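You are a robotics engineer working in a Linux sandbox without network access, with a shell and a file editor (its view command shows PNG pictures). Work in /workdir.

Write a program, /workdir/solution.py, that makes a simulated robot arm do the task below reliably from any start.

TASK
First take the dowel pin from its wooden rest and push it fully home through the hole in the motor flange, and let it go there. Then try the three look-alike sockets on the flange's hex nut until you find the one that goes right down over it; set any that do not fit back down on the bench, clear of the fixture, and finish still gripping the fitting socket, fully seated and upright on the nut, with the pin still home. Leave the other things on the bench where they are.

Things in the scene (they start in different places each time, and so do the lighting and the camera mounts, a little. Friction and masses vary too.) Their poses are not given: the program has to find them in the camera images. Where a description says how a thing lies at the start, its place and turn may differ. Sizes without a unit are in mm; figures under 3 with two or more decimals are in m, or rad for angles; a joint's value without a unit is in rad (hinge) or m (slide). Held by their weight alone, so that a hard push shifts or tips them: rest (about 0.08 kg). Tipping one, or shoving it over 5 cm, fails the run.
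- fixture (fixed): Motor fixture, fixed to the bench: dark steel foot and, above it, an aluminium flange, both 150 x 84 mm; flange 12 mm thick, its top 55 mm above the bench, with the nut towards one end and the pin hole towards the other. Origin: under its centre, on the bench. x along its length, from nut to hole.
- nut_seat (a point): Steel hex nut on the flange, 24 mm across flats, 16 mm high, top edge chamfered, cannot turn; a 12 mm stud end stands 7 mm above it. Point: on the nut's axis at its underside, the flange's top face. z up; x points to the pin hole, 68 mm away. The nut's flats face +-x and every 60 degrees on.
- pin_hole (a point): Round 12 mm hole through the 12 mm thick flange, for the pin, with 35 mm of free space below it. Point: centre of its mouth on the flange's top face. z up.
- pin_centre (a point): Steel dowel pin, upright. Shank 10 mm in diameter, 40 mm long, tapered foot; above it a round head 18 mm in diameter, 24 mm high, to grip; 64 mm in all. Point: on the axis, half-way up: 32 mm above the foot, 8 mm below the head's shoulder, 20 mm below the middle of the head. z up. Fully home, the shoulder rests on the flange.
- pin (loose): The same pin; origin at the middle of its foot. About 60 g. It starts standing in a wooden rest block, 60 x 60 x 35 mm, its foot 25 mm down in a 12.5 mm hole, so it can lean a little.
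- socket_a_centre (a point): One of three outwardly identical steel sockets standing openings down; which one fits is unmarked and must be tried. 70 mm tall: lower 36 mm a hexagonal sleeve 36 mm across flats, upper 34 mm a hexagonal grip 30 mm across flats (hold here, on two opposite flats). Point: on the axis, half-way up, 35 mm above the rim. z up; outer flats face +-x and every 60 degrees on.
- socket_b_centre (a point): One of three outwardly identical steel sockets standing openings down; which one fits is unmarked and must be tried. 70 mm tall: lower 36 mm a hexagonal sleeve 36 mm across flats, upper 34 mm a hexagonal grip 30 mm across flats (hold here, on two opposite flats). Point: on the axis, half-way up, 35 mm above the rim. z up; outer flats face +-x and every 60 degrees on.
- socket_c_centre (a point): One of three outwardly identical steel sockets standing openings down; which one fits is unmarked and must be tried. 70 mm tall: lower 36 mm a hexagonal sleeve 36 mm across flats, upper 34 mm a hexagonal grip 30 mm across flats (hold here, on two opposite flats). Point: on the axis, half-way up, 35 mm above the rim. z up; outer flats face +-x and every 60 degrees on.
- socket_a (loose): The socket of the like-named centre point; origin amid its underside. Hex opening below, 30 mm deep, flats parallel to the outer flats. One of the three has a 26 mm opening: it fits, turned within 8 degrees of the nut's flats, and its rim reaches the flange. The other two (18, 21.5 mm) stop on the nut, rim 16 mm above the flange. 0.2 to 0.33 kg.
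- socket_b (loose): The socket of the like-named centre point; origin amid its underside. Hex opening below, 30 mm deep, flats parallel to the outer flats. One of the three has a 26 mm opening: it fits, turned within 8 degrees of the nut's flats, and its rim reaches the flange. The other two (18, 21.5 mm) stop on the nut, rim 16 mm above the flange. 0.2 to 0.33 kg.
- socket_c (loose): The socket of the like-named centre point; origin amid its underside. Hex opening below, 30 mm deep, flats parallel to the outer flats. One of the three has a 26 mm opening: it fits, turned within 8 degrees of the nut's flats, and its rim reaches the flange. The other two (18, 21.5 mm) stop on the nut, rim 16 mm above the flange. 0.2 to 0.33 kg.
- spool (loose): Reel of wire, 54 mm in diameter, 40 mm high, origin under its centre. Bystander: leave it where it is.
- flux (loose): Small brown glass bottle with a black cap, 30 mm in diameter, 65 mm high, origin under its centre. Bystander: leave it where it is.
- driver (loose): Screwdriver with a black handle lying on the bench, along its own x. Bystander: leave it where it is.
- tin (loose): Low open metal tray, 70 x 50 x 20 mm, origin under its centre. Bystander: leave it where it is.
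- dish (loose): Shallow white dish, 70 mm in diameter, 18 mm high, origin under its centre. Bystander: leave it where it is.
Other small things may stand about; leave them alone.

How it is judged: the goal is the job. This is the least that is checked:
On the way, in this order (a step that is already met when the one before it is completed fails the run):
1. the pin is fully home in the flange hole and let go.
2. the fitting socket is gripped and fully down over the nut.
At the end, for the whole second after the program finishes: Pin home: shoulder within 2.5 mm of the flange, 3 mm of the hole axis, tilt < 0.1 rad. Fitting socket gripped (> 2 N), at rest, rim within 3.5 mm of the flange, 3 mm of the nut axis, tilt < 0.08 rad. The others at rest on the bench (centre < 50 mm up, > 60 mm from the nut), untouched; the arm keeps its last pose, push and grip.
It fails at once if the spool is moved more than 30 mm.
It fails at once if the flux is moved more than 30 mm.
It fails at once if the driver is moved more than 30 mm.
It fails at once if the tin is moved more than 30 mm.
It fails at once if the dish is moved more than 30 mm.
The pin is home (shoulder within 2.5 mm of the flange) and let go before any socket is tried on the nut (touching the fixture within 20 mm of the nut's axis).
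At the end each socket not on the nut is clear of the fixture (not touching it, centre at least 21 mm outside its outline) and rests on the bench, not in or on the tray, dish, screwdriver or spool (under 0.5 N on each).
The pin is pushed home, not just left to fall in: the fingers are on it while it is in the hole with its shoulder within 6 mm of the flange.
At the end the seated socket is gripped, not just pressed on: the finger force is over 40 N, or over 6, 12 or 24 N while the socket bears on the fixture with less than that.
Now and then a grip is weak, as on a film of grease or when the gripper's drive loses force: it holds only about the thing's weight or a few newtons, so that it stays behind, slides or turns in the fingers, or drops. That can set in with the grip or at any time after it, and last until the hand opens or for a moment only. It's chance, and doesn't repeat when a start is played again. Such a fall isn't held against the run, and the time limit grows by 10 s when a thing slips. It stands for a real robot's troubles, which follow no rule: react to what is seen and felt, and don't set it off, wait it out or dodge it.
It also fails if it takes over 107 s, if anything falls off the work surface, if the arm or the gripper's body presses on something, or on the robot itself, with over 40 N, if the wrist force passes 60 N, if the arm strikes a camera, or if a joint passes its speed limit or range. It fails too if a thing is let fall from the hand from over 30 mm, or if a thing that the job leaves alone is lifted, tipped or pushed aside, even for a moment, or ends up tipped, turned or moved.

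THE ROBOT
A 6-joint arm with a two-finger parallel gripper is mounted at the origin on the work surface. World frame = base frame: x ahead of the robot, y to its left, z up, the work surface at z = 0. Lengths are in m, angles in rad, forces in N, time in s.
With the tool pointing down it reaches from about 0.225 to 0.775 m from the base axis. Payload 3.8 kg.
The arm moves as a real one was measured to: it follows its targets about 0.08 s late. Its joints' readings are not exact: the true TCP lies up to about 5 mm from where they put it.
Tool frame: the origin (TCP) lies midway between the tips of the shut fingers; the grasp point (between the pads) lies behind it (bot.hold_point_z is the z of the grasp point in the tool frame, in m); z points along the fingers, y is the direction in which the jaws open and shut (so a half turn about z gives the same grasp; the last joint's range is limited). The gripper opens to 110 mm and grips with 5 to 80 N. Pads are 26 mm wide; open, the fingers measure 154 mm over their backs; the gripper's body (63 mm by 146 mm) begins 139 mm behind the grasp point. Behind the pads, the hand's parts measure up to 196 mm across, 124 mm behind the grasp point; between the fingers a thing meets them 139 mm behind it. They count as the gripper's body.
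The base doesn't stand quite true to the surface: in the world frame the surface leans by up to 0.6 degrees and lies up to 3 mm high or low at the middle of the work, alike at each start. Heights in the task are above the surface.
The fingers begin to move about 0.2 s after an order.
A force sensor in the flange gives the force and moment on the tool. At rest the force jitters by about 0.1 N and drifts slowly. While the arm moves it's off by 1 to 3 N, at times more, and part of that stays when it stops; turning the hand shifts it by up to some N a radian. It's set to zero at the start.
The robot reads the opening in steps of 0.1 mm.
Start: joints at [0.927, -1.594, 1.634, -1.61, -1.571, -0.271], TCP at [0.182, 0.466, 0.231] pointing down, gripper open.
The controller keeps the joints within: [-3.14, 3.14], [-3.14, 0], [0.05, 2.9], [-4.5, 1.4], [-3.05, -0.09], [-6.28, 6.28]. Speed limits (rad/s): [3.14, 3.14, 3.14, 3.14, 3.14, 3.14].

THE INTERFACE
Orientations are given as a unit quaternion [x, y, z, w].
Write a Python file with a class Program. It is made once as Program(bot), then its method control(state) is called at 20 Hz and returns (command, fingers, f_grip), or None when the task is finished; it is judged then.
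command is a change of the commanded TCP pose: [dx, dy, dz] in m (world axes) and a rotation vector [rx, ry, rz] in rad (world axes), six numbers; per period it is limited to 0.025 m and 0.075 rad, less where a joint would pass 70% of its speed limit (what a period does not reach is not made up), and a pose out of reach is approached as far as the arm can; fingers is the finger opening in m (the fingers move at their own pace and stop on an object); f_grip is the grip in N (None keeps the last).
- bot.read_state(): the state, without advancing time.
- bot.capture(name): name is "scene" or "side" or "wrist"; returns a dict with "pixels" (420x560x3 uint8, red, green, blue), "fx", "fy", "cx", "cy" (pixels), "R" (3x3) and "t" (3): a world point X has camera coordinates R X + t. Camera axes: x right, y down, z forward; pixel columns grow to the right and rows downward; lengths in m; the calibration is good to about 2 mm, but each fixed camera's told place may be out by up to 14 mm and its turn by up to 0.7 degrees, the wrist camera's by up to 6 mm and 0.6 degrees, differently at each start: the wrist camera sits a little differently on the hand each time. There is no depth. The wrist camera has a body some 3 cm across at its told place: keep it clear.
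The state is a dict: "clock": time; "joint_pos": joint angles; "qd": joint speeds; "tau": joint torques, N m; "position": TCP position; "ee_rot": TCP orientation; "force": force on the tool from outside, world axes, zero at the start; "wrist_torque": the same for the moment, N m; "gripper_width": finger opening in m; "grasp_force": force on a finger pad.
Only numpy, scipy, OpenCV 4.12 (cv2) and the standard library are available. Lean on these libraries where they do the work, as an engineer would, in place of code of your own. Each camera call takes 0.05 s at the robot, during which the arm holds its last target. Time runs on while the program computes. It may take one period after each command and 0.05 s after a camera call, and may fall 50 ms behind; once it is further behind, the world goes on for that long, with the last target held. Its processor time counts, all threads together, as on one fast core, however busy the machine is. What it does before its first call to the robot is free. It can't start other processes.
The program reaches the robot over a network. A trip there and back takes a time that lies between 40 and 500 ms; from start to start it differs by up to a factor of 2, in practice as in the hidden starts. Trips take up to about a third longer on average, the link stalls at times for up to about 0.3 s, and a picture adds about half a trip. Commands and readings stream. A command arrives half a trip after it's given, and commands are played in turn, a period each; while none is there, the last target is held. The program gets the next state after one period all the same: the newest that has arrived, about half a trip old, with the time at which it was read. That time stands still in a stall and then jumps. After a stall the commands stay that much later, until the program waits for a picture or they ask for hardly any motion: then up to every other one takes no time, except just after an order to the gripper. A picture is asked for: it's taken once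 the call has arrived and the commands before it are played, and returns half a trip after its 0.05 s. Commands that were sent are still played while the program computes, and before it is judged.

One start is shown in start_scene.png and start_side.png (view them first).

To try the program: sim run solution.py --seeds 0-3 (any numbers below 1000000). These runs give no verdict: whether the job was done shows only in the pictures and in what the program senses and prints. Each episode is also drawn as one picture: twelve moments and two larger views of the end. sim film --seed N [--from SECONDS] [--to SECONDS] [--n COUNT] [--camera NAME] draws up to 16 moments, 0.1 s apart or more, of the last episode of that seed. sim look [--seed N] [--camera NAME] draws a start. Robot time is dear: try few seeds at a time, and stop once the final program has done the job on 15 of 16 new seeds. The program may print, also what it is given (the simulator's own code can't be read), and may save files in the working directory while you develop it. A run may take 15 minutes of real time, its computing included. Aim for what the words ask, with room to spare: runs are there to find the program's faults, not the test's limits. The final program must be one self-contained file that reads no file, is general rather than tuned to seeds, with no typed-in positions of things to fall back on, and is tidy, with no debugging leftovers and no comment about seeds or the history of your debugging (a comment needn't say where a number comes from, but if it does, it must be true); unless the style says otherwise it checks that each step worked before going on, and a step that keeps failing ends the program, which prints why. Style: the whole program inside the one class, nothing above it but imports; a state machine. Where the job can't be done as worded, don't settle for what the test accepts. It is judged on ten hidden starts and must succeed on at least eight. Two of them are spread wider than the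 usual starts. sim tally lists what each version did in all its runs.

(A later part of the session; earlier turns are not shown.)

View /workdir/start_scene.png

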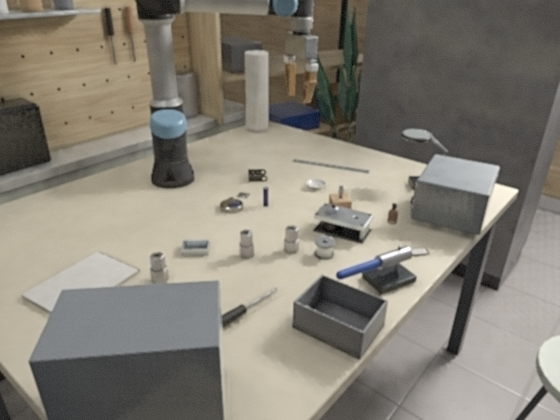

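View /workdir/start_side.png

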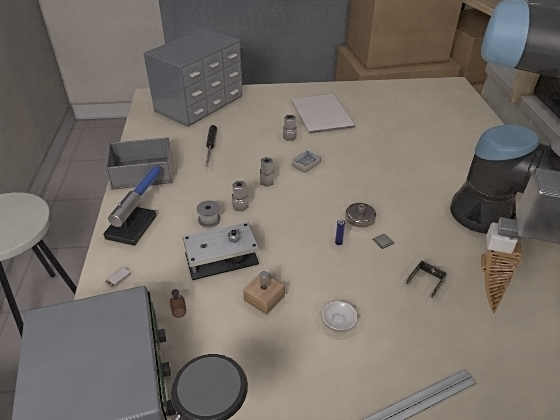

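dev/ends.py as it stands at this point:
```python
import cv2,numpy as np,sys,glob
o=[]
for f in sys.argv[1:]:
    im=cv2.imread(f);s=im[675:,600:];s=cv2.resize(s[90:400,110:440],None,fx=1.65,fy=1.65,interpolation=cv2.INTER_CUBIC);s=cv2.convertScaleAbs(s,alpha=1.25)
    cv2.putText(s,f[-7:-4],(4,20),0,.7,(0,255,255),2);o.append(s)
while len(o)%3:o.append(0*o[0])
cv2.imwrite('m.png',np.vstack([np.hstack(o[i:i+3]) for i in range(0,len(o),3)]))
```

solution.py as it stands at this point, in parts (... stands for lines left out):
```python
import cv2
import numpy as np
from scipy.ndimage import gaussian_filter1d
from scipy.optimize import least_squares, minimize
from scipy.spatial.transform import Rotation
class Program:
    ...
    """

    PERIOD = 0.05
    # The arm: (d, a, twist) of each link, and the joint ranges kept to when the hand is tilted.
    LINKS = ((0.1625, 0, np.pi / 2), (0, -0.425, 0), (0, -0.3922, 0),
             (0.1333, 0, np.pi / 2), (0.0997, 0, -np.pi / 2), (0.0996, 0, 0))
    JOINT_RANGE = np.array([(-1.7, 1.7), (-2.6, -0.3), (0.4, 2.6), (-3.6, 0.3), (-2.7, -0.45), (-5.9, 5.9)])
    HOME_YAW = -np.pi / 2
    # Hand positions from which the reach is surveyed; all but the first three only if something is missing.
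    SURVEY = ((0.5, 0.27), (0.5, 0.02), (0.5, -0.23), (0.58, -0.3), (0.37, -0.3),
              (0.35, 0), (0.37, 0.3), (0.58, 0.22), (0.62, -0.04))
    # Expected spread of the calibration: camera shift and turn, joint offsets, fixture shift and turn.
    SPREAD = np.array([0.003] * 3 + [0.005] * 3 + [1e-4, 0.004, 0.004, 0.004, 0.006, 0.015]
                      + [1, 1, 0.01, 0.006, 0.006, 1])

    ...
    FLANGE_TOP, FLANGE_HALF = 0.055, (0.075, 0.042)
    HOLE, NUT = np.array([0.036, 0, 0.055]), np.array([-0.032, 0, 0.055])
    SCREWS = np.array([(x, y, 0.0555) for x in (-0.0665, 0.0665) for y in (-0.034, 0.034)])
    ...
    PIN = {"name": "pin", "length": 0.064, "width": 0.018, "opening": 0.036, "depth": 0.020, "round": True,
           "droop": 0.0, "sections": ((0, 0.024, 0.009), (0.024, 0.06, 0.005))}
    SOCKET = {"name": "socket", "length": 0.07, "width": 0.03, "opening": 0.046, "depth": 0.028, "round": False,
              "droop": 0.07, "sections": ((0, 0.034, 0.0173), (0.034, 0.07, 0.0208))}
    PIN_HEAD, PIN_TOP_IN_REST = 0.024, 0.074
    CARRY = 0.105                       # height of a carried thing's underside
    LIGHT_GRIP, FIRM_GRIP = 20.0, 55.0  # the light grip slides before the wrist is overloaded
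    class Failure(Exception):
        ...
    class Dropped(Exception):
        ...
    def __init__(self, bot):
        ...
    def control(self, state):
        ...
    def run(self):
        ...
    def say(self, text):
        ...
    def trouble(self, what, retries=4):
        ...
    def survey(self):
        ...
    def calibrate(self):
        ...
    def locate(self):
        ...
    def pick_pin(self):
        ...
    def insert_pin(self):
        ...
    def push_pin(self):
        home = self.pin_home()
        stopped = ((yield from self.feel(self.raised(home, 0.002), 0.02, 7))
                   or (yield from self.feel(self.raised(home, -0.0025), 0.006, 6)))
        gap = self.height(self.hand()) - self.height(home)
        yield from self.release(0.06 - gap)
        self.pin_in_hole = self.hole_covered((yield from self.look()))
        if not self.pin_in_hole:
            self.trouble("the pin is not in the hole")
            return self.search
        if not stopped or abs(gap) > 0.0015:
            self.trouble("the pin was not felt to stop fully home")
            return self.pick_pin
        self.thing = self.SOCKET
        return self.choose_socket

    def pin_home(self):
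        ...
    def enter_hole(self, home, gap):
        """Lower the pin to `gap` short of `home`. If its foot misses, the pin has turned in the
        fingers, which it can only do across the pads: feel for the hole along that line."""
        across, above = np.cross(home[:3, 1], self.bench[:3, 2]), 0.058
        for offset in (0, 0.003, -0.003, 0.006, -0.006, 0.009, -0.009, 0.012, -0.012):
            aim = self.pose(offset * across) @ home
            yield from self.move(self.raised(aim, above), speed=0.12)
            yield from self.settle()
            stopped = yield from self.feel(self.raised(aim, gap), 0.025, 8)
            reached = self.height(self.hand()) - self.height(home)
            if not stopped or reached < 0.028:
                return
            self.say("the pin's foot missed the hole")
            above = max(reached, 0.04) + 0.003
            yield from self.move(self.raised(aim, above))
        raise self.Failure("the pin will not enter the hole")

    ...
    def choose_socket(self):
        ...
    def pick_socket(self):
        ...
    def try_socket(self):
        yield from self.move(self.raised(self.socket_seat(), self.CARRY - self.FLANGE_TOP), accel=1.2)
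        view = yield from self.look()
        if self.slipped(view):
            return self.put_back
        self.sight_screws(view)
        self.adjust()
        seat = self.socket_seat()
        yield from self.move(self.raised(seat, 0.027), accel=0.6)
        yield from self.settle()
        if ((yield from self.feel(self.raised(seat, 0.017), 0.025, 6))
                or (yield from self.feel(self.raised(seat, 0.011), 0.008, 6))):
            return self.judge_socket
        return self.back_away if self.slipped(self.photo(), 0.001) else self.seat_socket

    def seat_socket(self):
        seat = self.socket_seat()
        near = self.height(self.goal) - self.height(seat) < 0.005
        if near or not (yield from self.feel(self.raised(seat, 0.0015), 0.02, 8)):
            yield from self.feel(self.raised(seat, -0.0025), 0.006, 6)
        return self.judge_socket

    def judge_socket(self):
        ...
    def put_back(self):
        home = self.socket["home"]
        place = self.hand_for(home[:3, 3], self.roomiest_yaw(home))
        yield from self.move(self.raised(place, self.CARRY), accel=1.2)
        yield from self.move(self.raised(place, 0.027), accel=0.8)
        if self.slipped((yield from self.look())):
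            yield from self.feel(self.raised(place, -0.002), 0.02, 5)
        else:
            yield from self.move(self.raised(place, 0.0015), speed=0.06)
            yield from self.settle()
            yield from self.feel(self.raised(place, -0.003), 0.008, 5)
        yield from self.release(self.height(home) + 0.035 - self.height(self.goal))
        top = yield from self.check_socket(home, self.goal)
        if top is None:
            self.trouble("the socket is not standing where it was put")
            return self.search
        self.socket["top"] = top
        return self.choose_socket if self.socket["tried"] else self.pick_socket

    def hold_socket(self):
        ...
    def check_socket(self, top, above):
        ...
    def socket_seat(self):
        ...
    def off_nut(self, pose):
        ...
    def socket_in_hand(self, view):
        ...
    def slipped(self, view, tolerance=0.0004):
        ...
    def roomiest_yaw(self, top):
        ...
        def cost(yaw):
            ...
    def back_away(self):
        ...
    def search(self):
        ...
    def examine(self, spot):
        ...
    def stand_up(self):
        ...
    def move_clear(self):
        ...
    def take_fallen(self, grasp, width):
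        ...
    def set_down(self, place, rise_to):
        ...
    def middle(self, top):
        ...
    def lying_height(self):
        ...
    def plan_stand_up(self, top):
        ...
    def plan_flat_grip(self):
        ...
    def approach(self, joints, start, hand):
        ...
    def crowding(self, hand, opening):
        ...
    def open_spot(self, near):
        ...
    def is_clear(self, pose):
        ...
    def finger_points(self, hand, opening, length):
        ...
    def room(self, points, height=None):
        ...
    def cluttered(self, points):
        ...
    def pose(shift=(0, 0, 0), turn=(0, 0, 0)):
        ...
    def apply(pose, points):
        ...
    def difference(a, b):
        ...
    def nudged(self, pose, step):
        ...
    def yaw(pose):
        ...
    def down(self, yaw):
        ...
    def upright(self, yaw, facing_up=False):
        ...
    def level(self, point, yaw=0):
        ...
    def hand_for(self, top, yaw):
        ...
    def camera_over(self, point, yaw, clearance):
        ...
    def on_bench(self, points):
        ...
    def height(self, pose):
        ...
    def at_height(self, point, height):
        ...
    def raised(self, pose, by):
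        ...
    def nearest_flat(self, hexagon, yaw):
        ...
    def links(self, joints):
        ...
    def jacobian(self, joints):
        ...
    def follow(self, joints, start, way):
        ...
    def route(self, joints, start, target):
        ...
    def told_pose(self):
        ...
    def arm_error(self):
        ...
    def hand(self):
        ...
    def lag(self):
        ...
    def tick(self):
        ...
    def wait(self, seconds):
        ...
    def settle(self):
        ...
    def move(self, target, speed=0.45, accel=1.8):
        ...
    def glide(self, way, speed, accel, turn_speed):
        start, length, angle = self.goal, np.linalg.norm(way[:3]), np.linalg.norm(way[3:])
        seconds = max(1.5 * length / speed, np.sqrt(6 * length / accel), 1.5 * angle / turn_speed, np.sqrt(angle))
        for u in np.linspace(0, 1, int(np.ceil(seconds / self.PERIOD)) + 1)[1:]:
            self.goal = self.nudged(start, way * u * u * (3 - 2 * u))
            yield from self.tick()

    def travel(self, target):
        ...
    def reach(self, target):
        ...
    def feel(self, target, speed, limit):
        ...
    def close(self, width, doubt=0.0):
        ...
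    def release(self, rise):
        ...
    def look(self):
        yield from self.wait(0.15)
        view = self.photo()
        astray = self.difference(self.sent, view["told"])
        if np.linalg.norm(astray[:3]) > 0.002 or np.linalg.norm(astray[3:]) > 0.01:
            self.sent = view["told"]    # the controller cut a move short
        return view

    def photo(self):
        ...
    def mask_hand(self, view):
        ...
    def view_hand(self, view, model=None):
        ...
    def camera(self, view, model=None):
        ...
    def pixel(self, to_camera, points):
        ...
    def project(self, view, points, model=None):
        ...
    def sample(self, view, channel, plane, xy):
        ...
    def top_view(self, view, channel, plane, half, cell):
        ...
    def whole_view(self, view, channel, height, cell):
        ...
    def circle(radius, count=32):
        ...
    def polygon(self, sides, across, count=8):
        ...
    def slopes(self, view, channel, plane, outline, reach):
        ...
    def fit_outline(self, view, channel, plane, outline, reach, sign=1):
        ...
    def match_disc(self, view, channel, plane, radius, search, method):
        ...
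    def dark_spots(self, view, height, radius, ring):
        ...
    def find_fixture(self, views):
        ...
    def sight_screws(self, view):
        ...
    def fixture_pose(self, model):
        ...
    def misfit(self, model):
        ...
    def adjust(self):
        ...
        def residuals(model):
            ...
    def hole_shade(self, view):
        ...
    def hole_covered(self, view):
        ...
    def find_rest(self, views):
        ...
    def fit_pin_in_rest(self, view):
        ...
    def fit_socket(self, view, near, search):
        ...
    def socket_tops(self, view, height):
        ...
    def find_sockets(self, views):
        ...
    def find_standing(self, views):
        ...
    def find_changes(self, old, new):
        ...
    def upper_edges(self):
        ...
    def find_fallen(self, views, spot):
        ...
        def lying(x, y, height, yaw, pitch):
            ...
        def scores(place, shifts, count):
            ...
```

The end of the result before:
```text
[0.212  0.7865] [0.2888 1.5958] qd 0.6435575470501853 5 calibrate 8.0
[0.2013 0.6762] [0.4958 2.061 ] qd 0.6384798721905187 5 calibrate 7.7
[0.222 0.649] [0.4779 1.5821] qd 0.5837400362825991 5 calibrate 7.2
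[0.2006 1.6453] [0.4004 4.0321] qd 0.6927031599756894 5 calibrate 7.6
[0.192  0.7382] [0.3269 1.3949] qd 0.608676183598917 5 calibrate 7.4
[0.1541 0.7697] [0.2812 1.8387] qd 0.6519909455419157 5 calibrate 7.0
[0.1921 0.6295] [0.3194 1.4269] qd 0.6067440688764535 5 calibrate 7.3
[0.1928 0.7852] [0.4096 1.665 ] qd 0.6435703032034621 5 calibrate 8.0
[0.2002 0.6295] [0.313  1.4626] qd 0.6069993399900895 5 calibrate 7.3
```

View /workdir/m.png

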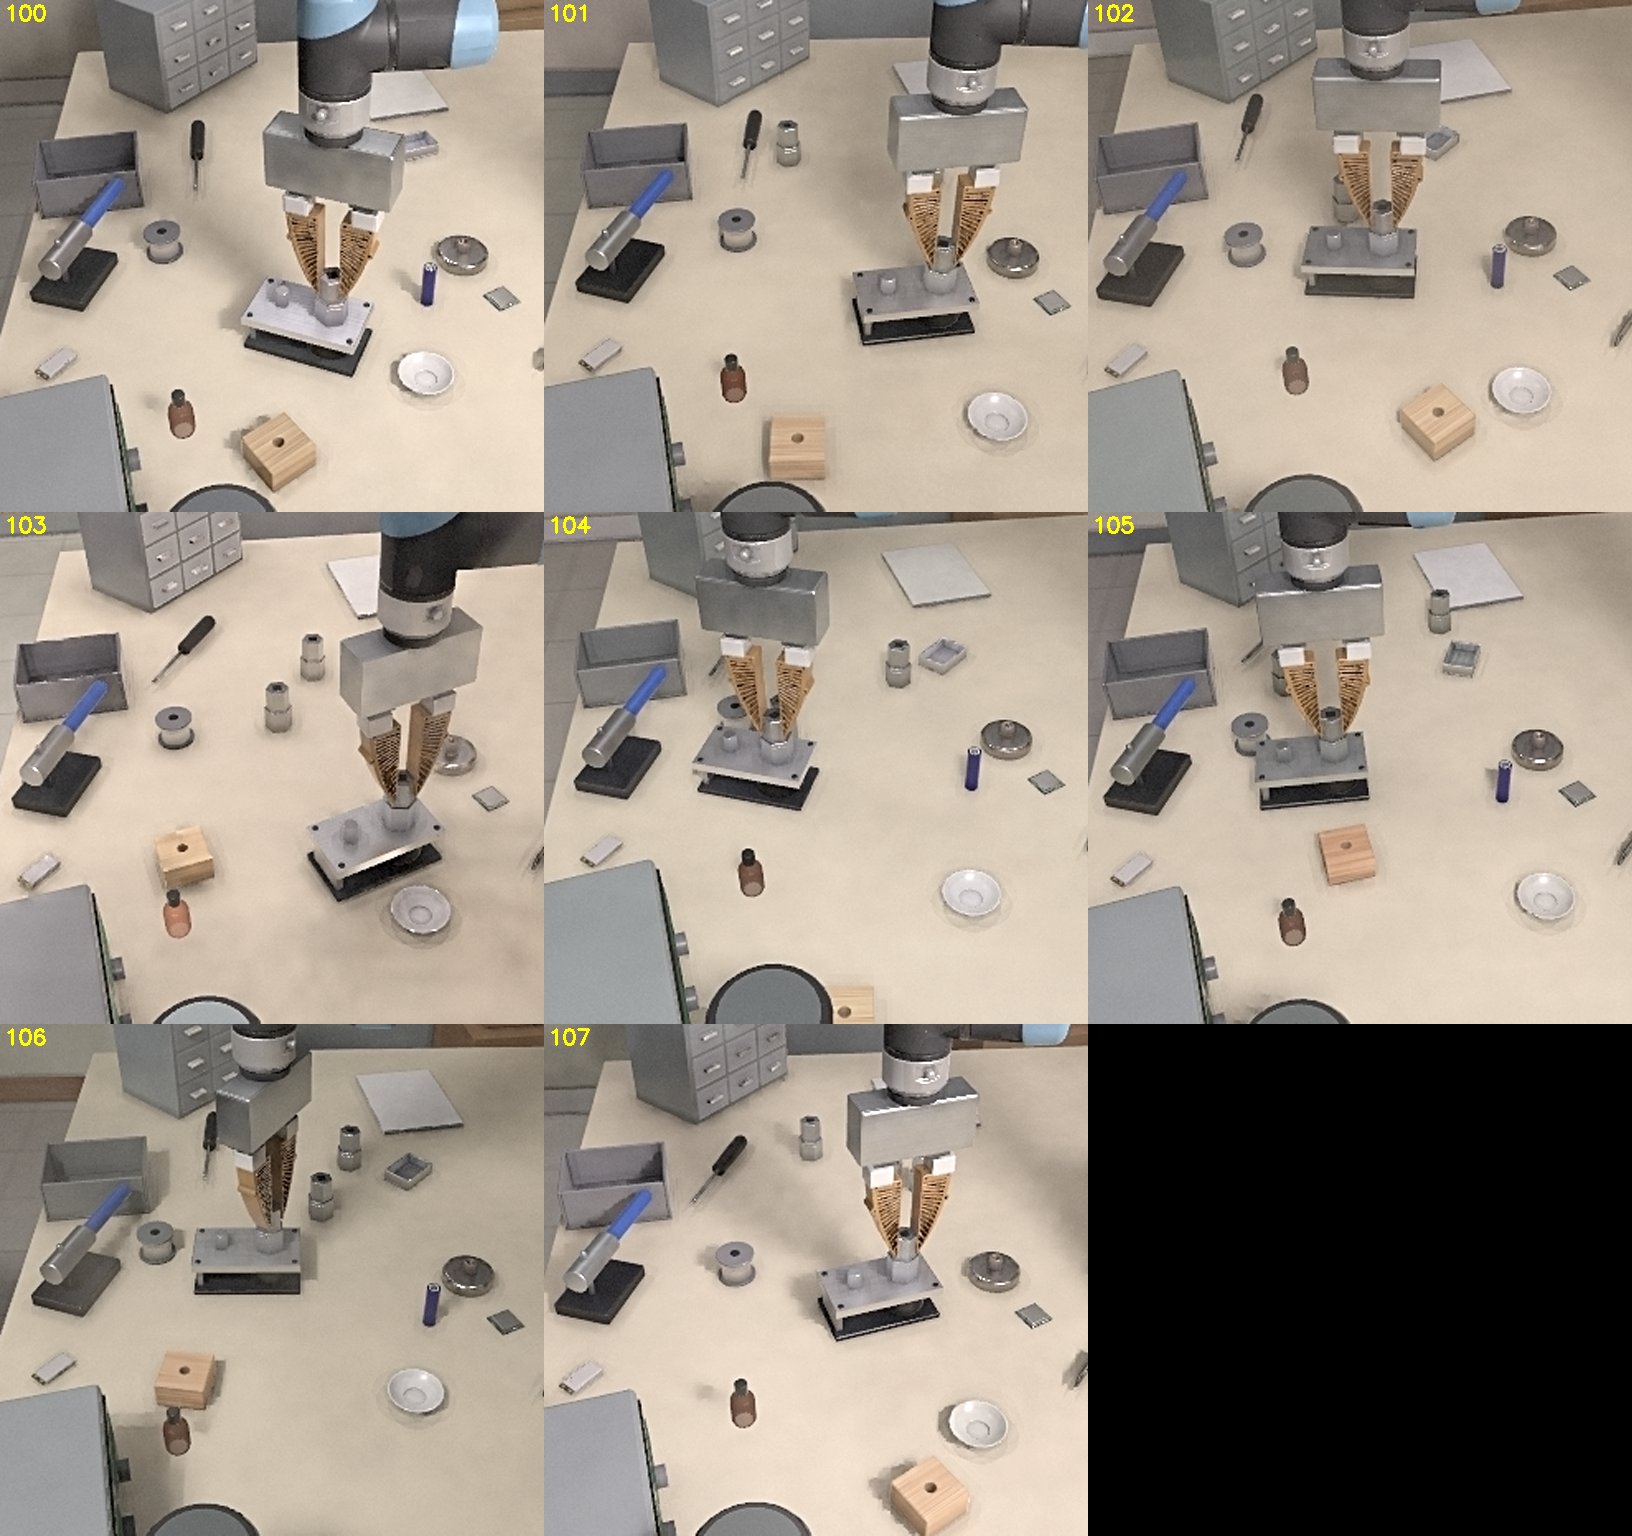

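```bash
cd /workdir; python3 - <<'E'
s=open('solution.py').read()
def rep(a,b,n=1):
    global s
    assert s.count(a)==1,a
    s=s.replace(a,b)
rep("""        start, length, angle = self.goal, np.linalg.norm(way[:3]), np.linalg.norm(way[3:])
        seconds = max(1.5 * length / speed, np.sqrt(6 * length / accel), 1.5 * angle / turn_speed, np.sqrt(angle))
""","""        \"\"\"A smooth straight move, slow enough that the controller does not cut it short.\"\"\"
        start, length, angle = self.goal, np.linalg.norm(way[:3]), np.linalg.norm(way[3:])
        swing = np.abs(np.linalg.solve(self.jacobian(self.state["joint_pos"]), way)).max()
        seconds = max(1.5 * max(length / speed, angle / turn_speed, swing / self.JOINT_SPEED),
                      np.sqrt(6 * length / accel), np.sqrt(angle))
""")
rep("    HOME_YAW = -np.pi / 2\n","    JOINT_SPEED = 1.6\n    HOME_YAW = -np.pi / 2\n")
rep("""np.linalg.norm(astray[:3]) > 0.002 or""","""np.linalg.norm(astray[:3]) > (0.002 if self.holding else 0.001) or""")
rep("self.feel(self.raised(place, -0.002), 0.02, 5)","self.feel(self.raised(place, -0.002), 0.012, 5)")
rep("self.feel(self.raised(home, 0.002), 0.02, 7)","self.feel(self.raised(home, 0.002), 0.014, 7)")
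rep("self.feel(self.raised(aim, gap), 0.025, 8)","self.feel(self.raised(aim, gap), 0.02, 8)")
rep("self.feel(self.raised(seat, 0.017), 0.025, 6)","self.feel(self.raised(seat, 0.017), 0.018, 6)")
rep("self.feel(self.raised(seat, 0.0015), 0.02, 8)","self.feel(self.raised(seat, 0.0015), 0.016, 8)")
open('solution.py','w').write(s)
E
python3 -m pyflakes solution.py 2>/dev/null; grep -nE "DBG|dbg|seed" solution.py
cat > dev/g.sh <<'E'
grep -vE "s  (survey|calibrate|locate|choose_socket|judge_socket|seat_socket|push_pin|insert_pin|try_socket|put_back|hold_socket|pick_socket|pick_pin)$|printed|drawn" | sed 's/(forces smoothed.*limit)//'
E
sim run solution.py --seeds 200-207 | bash dev/g.sh; python3 dev/ends.py pics/film_*_20?.png
```

View /workdir/m.png

```text
seed 200: ran (48.89 s, 0.2 s of it while the program computed)
  peaks : {'wrist_N': 13.79, 'joint_speed': 0.5}
      30.2 s  this socket stops on the nut
      47.5 s  done: the pin is home and the fitting socket is seated and gripped
seed 201: ran (71.63 s, 0.18 s of it while the program computed)
  peaks : {'wrist_N': 17.23, 'joint_speed': 0.48}
      23.4 s  the pin was not felt to stop fully home
      37.8 s  this socket stops on the nut
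      52.6 s  this socket stops on the nut
      70.3 s  done: the pin is home and the fitting socket is seated and gripped
seed 202: ran (87.08 s, 0.28 s of it while the program computed)
  peaks : {'wrist_N': 22.83, 'joint_speed': 0.52}
      29.2 s  the socket has moved in the fingers
      31.4 s  the socket has moved in the fingers
      42.9 s  the socket has moved in the fingers
      42.9 s  back_away
      53.1 s  this socket stops on the nut
      68.1 s  this socket stops on the nut
      85.7 s  done: the pin is home and the fitting socket is seated and gripped
seed 203: ran (70.06 s, 0.17 s of it while the program computed)
  peaks : {'wrist_N': 18.01, 'joint_speed': 0.53}
      33.3 s  this socket stops on the nut
      49.6 s  this socket stops on the nut
      68.7 s  done: the pin is home and the fitting socket is seated and gripped
seed 204: ran (51.76 s, 0.19 s of it while the program computed)
  peaks : {'wrist_N': 20.75, 'joint_speed': 0.51}
      31.9 s  this socket stops on the nut
      50.4 s  done: the pin is home and the fitting socket is seated and gripped
seed 205: ran (77.69 s, 0.22 s of it while the program computed)
  peaks : {'wrist_N': 22.76, 'joint_speed': 0.49}
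      31.3 s  this socket stops on the nut
      43.6 s  the socket has moved in the fingers
      46.0 s  the socket has moved in the fingers
      58.1 s  this socket stops on the nut
      76.3 s  done: the pin is home and the fitting socket is seated and gripped
seed 206: ran (69.5 s, 0.22 s of it while the program computed)
  peaks : {'wrist_N': 17.2, 'joint_speed': 0.48}
      33.1 s  this socket stops on the nut
      48.7 s  this socket stops on the nut
      68.1 s  done: the pin is home and the fitting socket is seated and gripped
seed 207: ran (67.42 s, 0.22 s of it while the program computed)
  peaks : {'wrist_N': 18.72, 'joint_speed': 0.54}
      31.6 s  this socket stops on the nut
      47.0 s  this socket stops on the nut
      66.0 s  done: the pin is home and the fitting socket is seated and gripped
8 run
```

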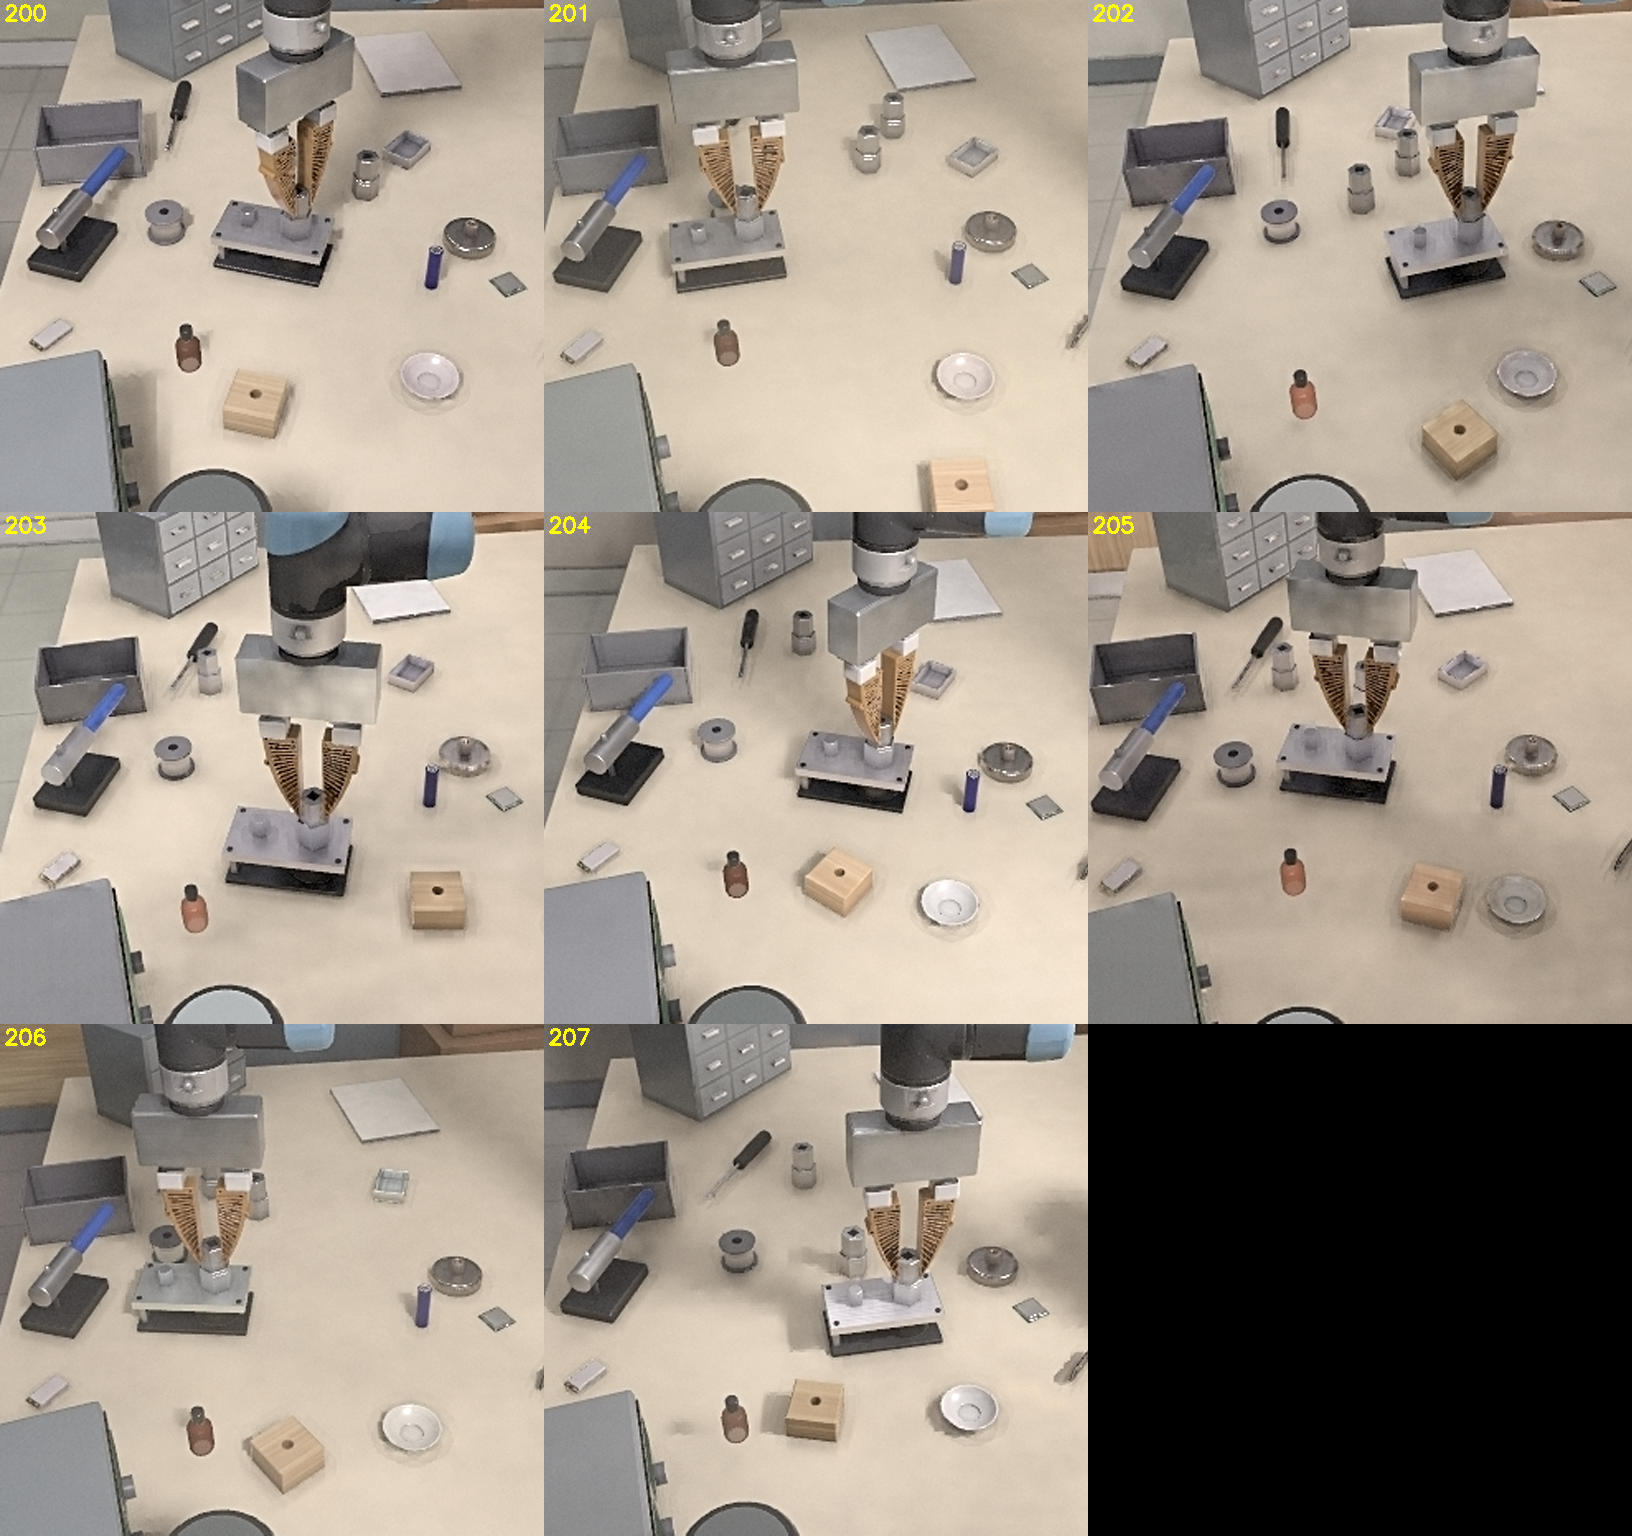

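```bash
cd /workdir; sim run solution.py --seeds 208-215 | bash dev/g.sh; python3 dev/ends.py pics/film_*_20[89].png pics/film_*_21?.png
python3 - <<'E'
import cv2,numpy as np,glob
o=[]
for n in range(200,216):
    im=cv2.imread(glob.glob(f'/workdir/pics/film_*_{n}.png')[0])
    a,b=im[0:225,0:300],im[450:675,900:1200]
    p=np.hstack([cv2.resize(x[75:180,60:235],None,fx=2.4,fy=2.4,interpolation=cv2.INTER_CUBIC) for x in(a,b)]);cv2.putText(p,str(n),(4,20),0,.7,(0,255,255),2);o.append(p)
cv2.imwrite('/workdir/m2.png',np.vstack([np.hstack(o[i:i+2]) for i in range(0,16,2)]))
E
```

View /workdir/m.png

View /workdir/m2.png

```text
seed 208: ran (74.51 s, 0.2 s of it while the program computed)
  peaks : {'wrist_N': 31.37, 'joint_speed': 0.56}
      24.3 s  the pin was not felt to stop fully home
      40.9 s  this socket stops on the nut
      54.1 s  the socket has moved in the fingers
      56.9 s  the socket has moved in the fingers
      73.1 s  done: the pin is home and the fitting socket is seated and gripped
seed 209: ran (65.98 s, 0.17 s of it while the program computed)
  peaks : {'wrist_N': 15.52, 'joint_speed': 0.48}
      31.5 s  this socket stops on the nut
      45.8 s  this socket stops on the nut
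      64.6 s  done: the pin is home and the fitting socket is seated and gripped
seed 210: ran (67.05 s, 0.16 s of it while the program computed)
  peaks : {'wrist_N': 14.23, 'joint_speed': 0.52}
      32.0 s  this socket stops on the nut
      47.3 s  this socket stops on the nut
      65.7 s  done: the pin is home and the fitting socket is seated and gripped
seed 211: ran (69.23 s, 0.16 s of it while the program computed)
  peaks : {'wrist_N': 27.26, 'joint_speed': 0.49}
      33.1 s  this socket stops on the nut
      48.9 s  this socket stops on the nut
      67.8 s  done: the pin is home and the fitting socket is seated and gripped
seed 212: ran (52.77 s, 0.17 s of it while the program computed)
  peaks : {'wrist_N': 13.47, 'joint_speed': 0.5}
      32.6 s  this socket stops on the nut
      51.4 s  done: the pin is home and the fitting socket is seated and gripped
seed 213: ran (68.41 s, 0.19 s of it while the program computed)
  peaks : {'wrist_N': 22.62, 'joint_speed': 0.49}
      32.9 s  this socket stops on the nut
      48.4 s  this socket stops on the nut
      67.0 s  done: the pin is home and the fitting socket is seated and gripped
seed 214: ran (63.91 s, 0.17 s of it while the program computed)
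  peaks : {'wrist_N': 14.43, 'joint_speed': 0.52}
      30.8 s  this socket stops on the nut
      45.6 s  this socket stops on the nut
      62.6 s  done: the pin is home and the fitting socket is seated and gripped
seed 215: ran (64.97 s, 0.17 s of it while the program computed)
  peaks : {'wrist_N': 16.75, 'joint_speed': 0.51}
      31.0 s  this socket stops on the nut
      45.6 s  this socket stops on the nut
      63.6 s  done: the pin is home and the fitting socket is seated and gripped
8 run
```

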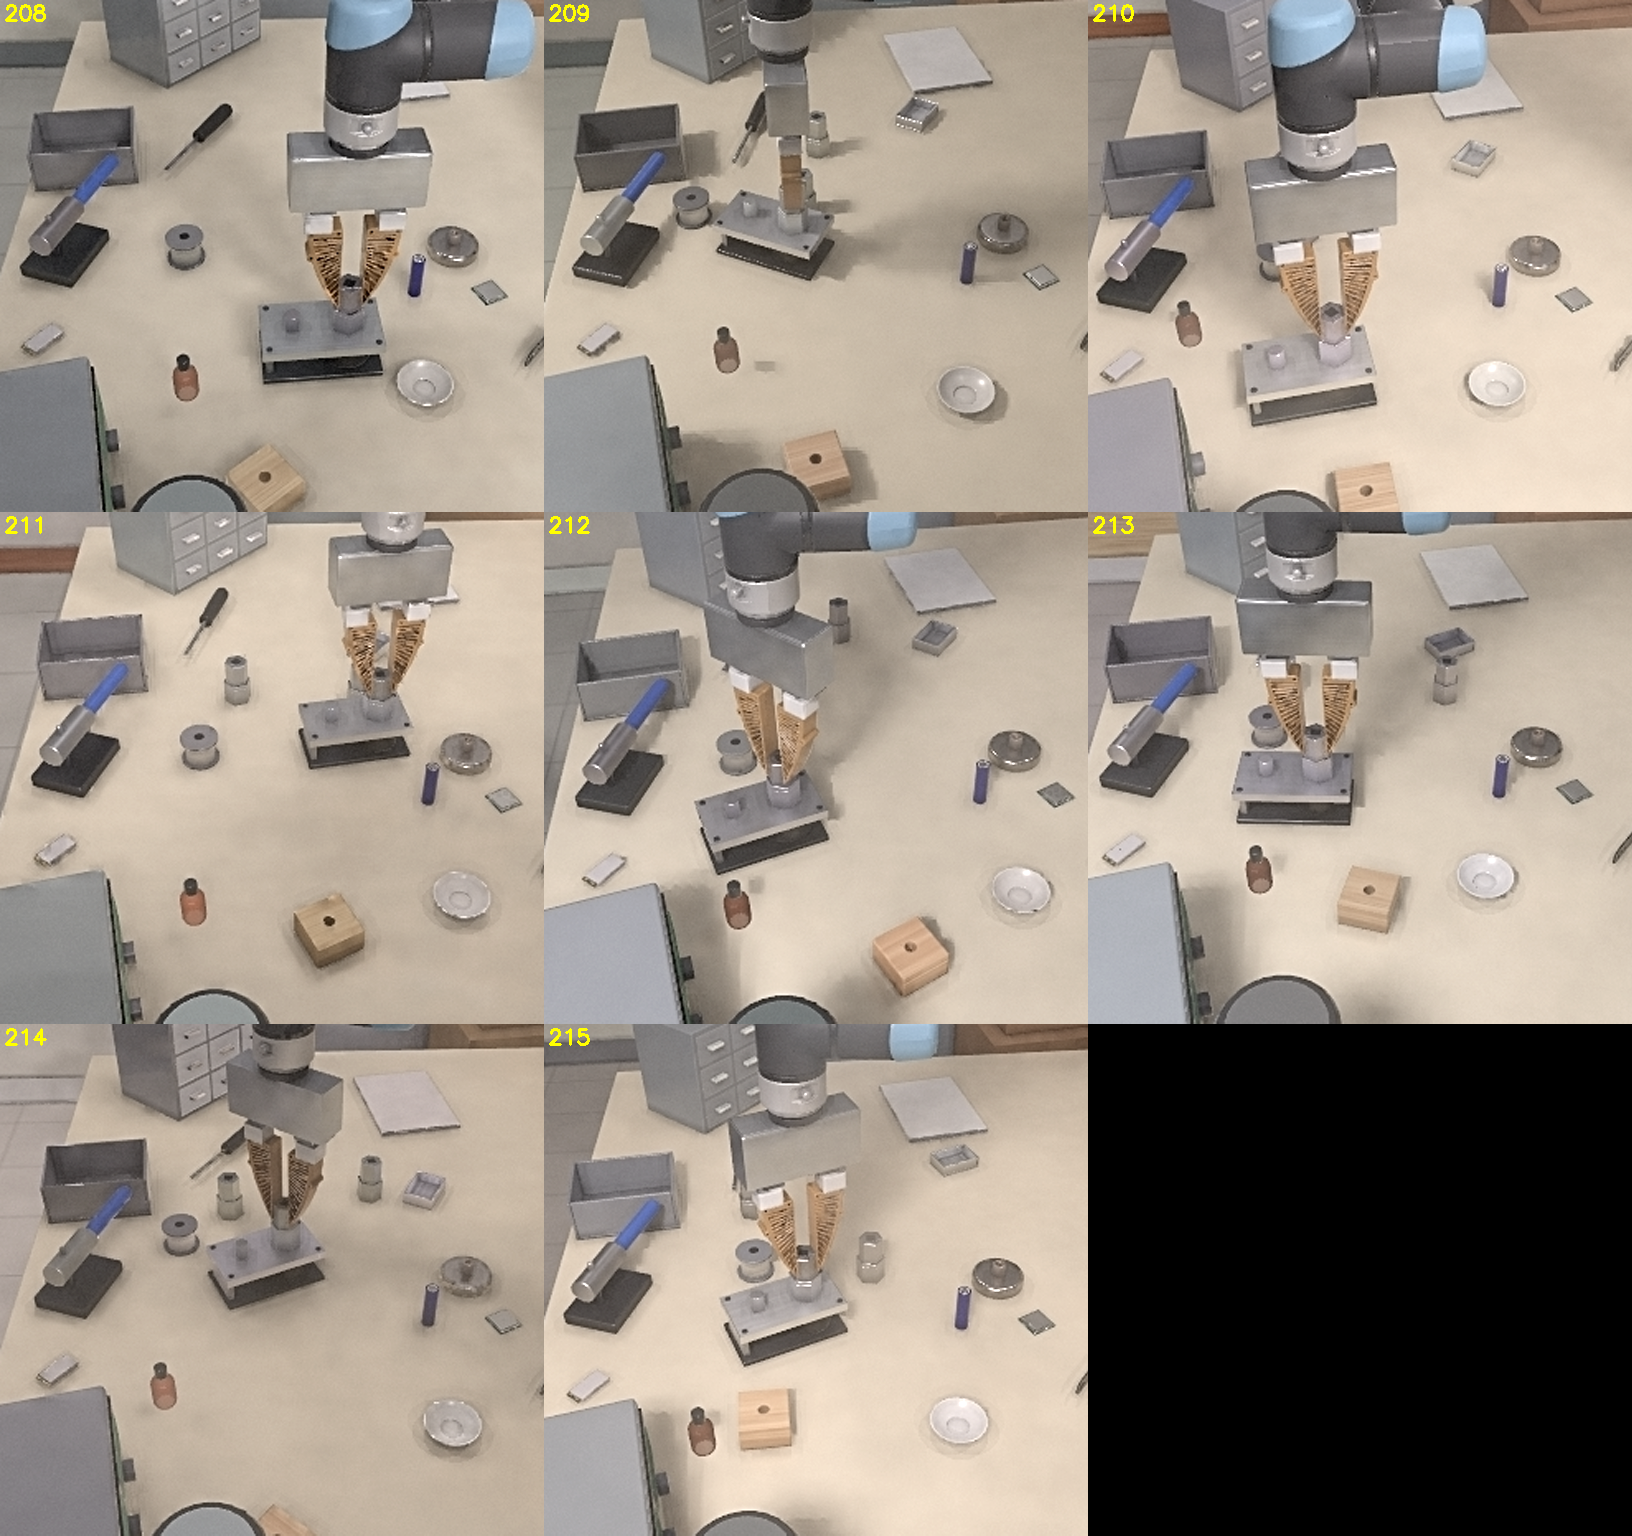

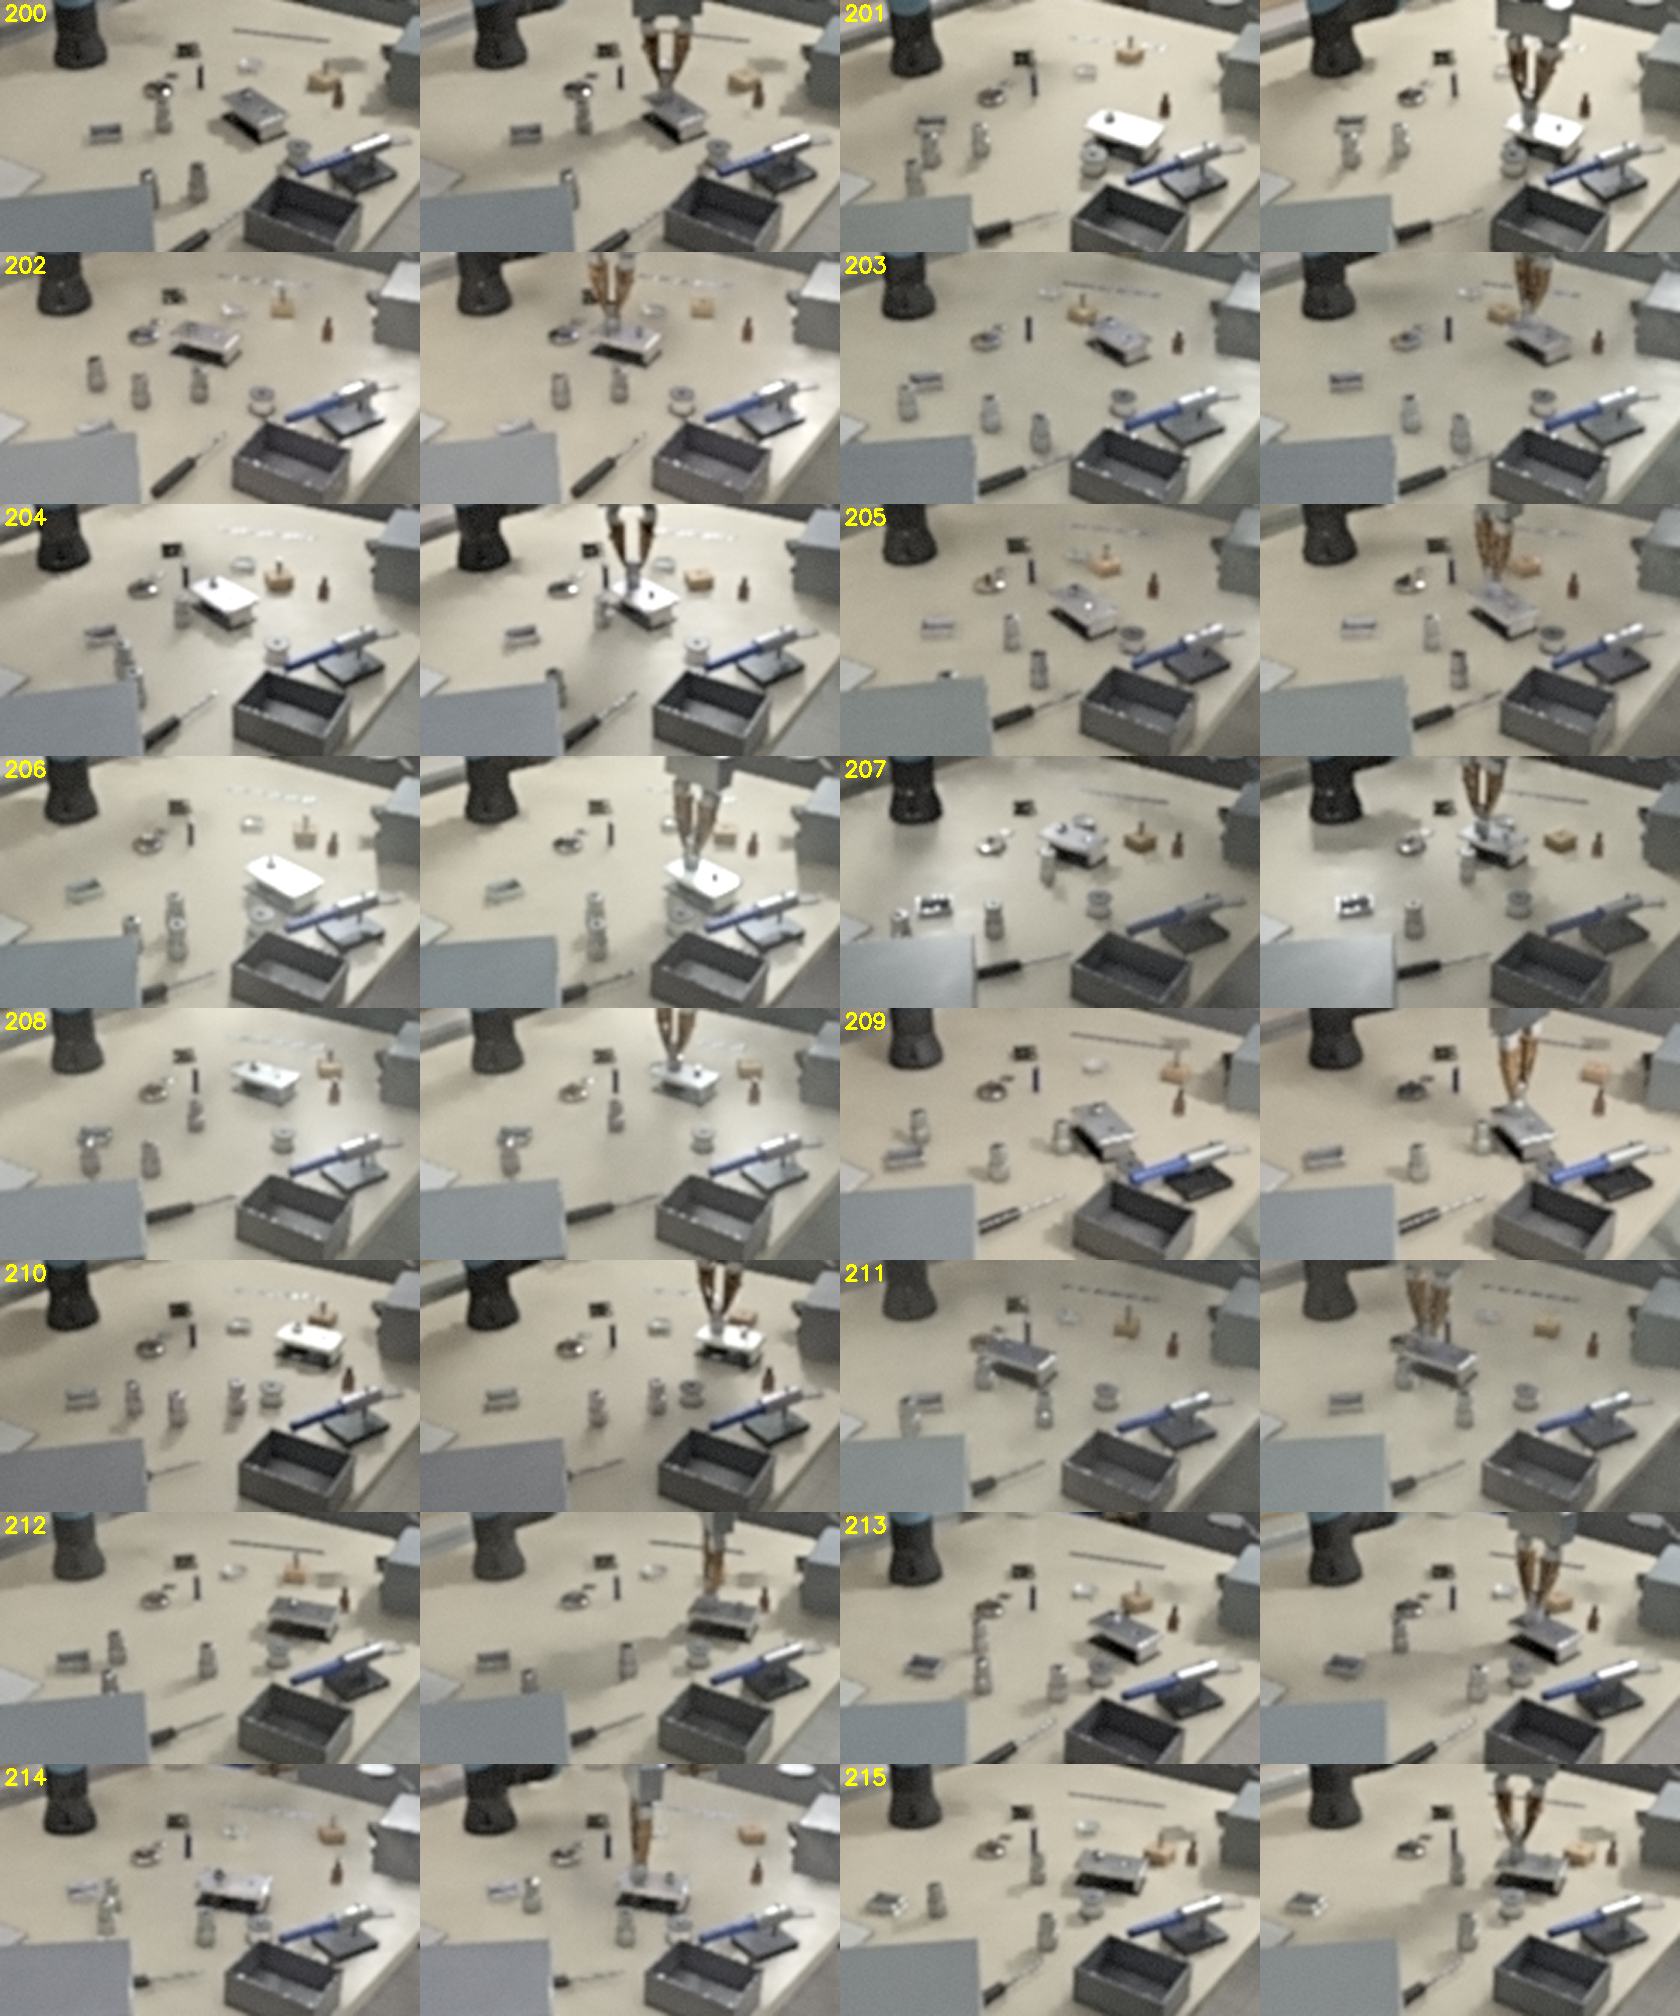

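```bash
cd /workdir && sim tally; ls -la solution.py; python3 -c "import ast;t=ast.parse(open('solution.py').read());print([type(n).__name__ for n in t.body])"
```

```text
versions 1-5: 8 runs
version 6, dev/rec.py: 3 runs, on seeds 1,4-5; peak wrist force 15 N, highest fall 37 mm, largest shift of a thing to be left alone 0 mm
version 7, dev/rec.py: 2 runs, on seeds 6-7; peak wrist force 12 N, highest fall 84 mm, largest shift of a thing to be left alone 0 mm
version 8, dev/rec.py: 3 runs, on seeds 4,8-9; peak wrist force 21 N, highest fall 0 mm, largest shift of a thing to be left alone 0 mm
version 9, dev/rec.py: 2 runs, on seeds 7,10; peak wrist force 18 N, highest fall 84 mm, largest shift of a thing to be left alone 0 mm
version 10, dev/rec.py: 3 runs, on seeds 4,11-12; peak wrist force 30 N, highest fall 72 mm, largest shift of a thing to be left alone 0 mm
version 11, dev/rec.py: 1 runs, on seeds 7; peak wrist force 16 N, highest fall 84 mm, largest shift of a thing to be left alone 0 mm
version 12, dev/rec.py: 1 runs, on seeds 0; peak wrist force 21 N, highest fall 5 mm, largest shift of a thing to be left alone 0 mm
version 13, dev/rec.py: 1 runs, on seeds 9; peak wrist force 20 N, highest fall 82 mm, largest shift of a thing to be left alone 0 mm
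version 14, dev/rec.py: 1 runs, on seeds 10; peak wrist force 26 N, highest fall 63 mm, largest shift of a thing to be left alone 0 mm
version 15, dev/rec.py: 1 runs, on seeds 9; peak wrist force 18 N, highest fall 82 mm, largest shift of a thing to be left alone 0 mm
version 16, solution.py: 8 runs, on seeds 100-107; peak wrist force 38 N, highest fall 0 mm, largest shift of a thing to be left alone 0 mm
version 17, solution.py as it stands: 16 runs, on seeds 200-215; peak wrist force 31 N, highest fall 0 mm, largest shift of a thing to be left alone 0 mm
-rw-r--r-- 1 agent agent 66127 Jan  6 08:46 solution.py
['Import', 'Import', 'ImportFrom', 'ImportFrom', 'ImportFrom', 'ClassDef']
```

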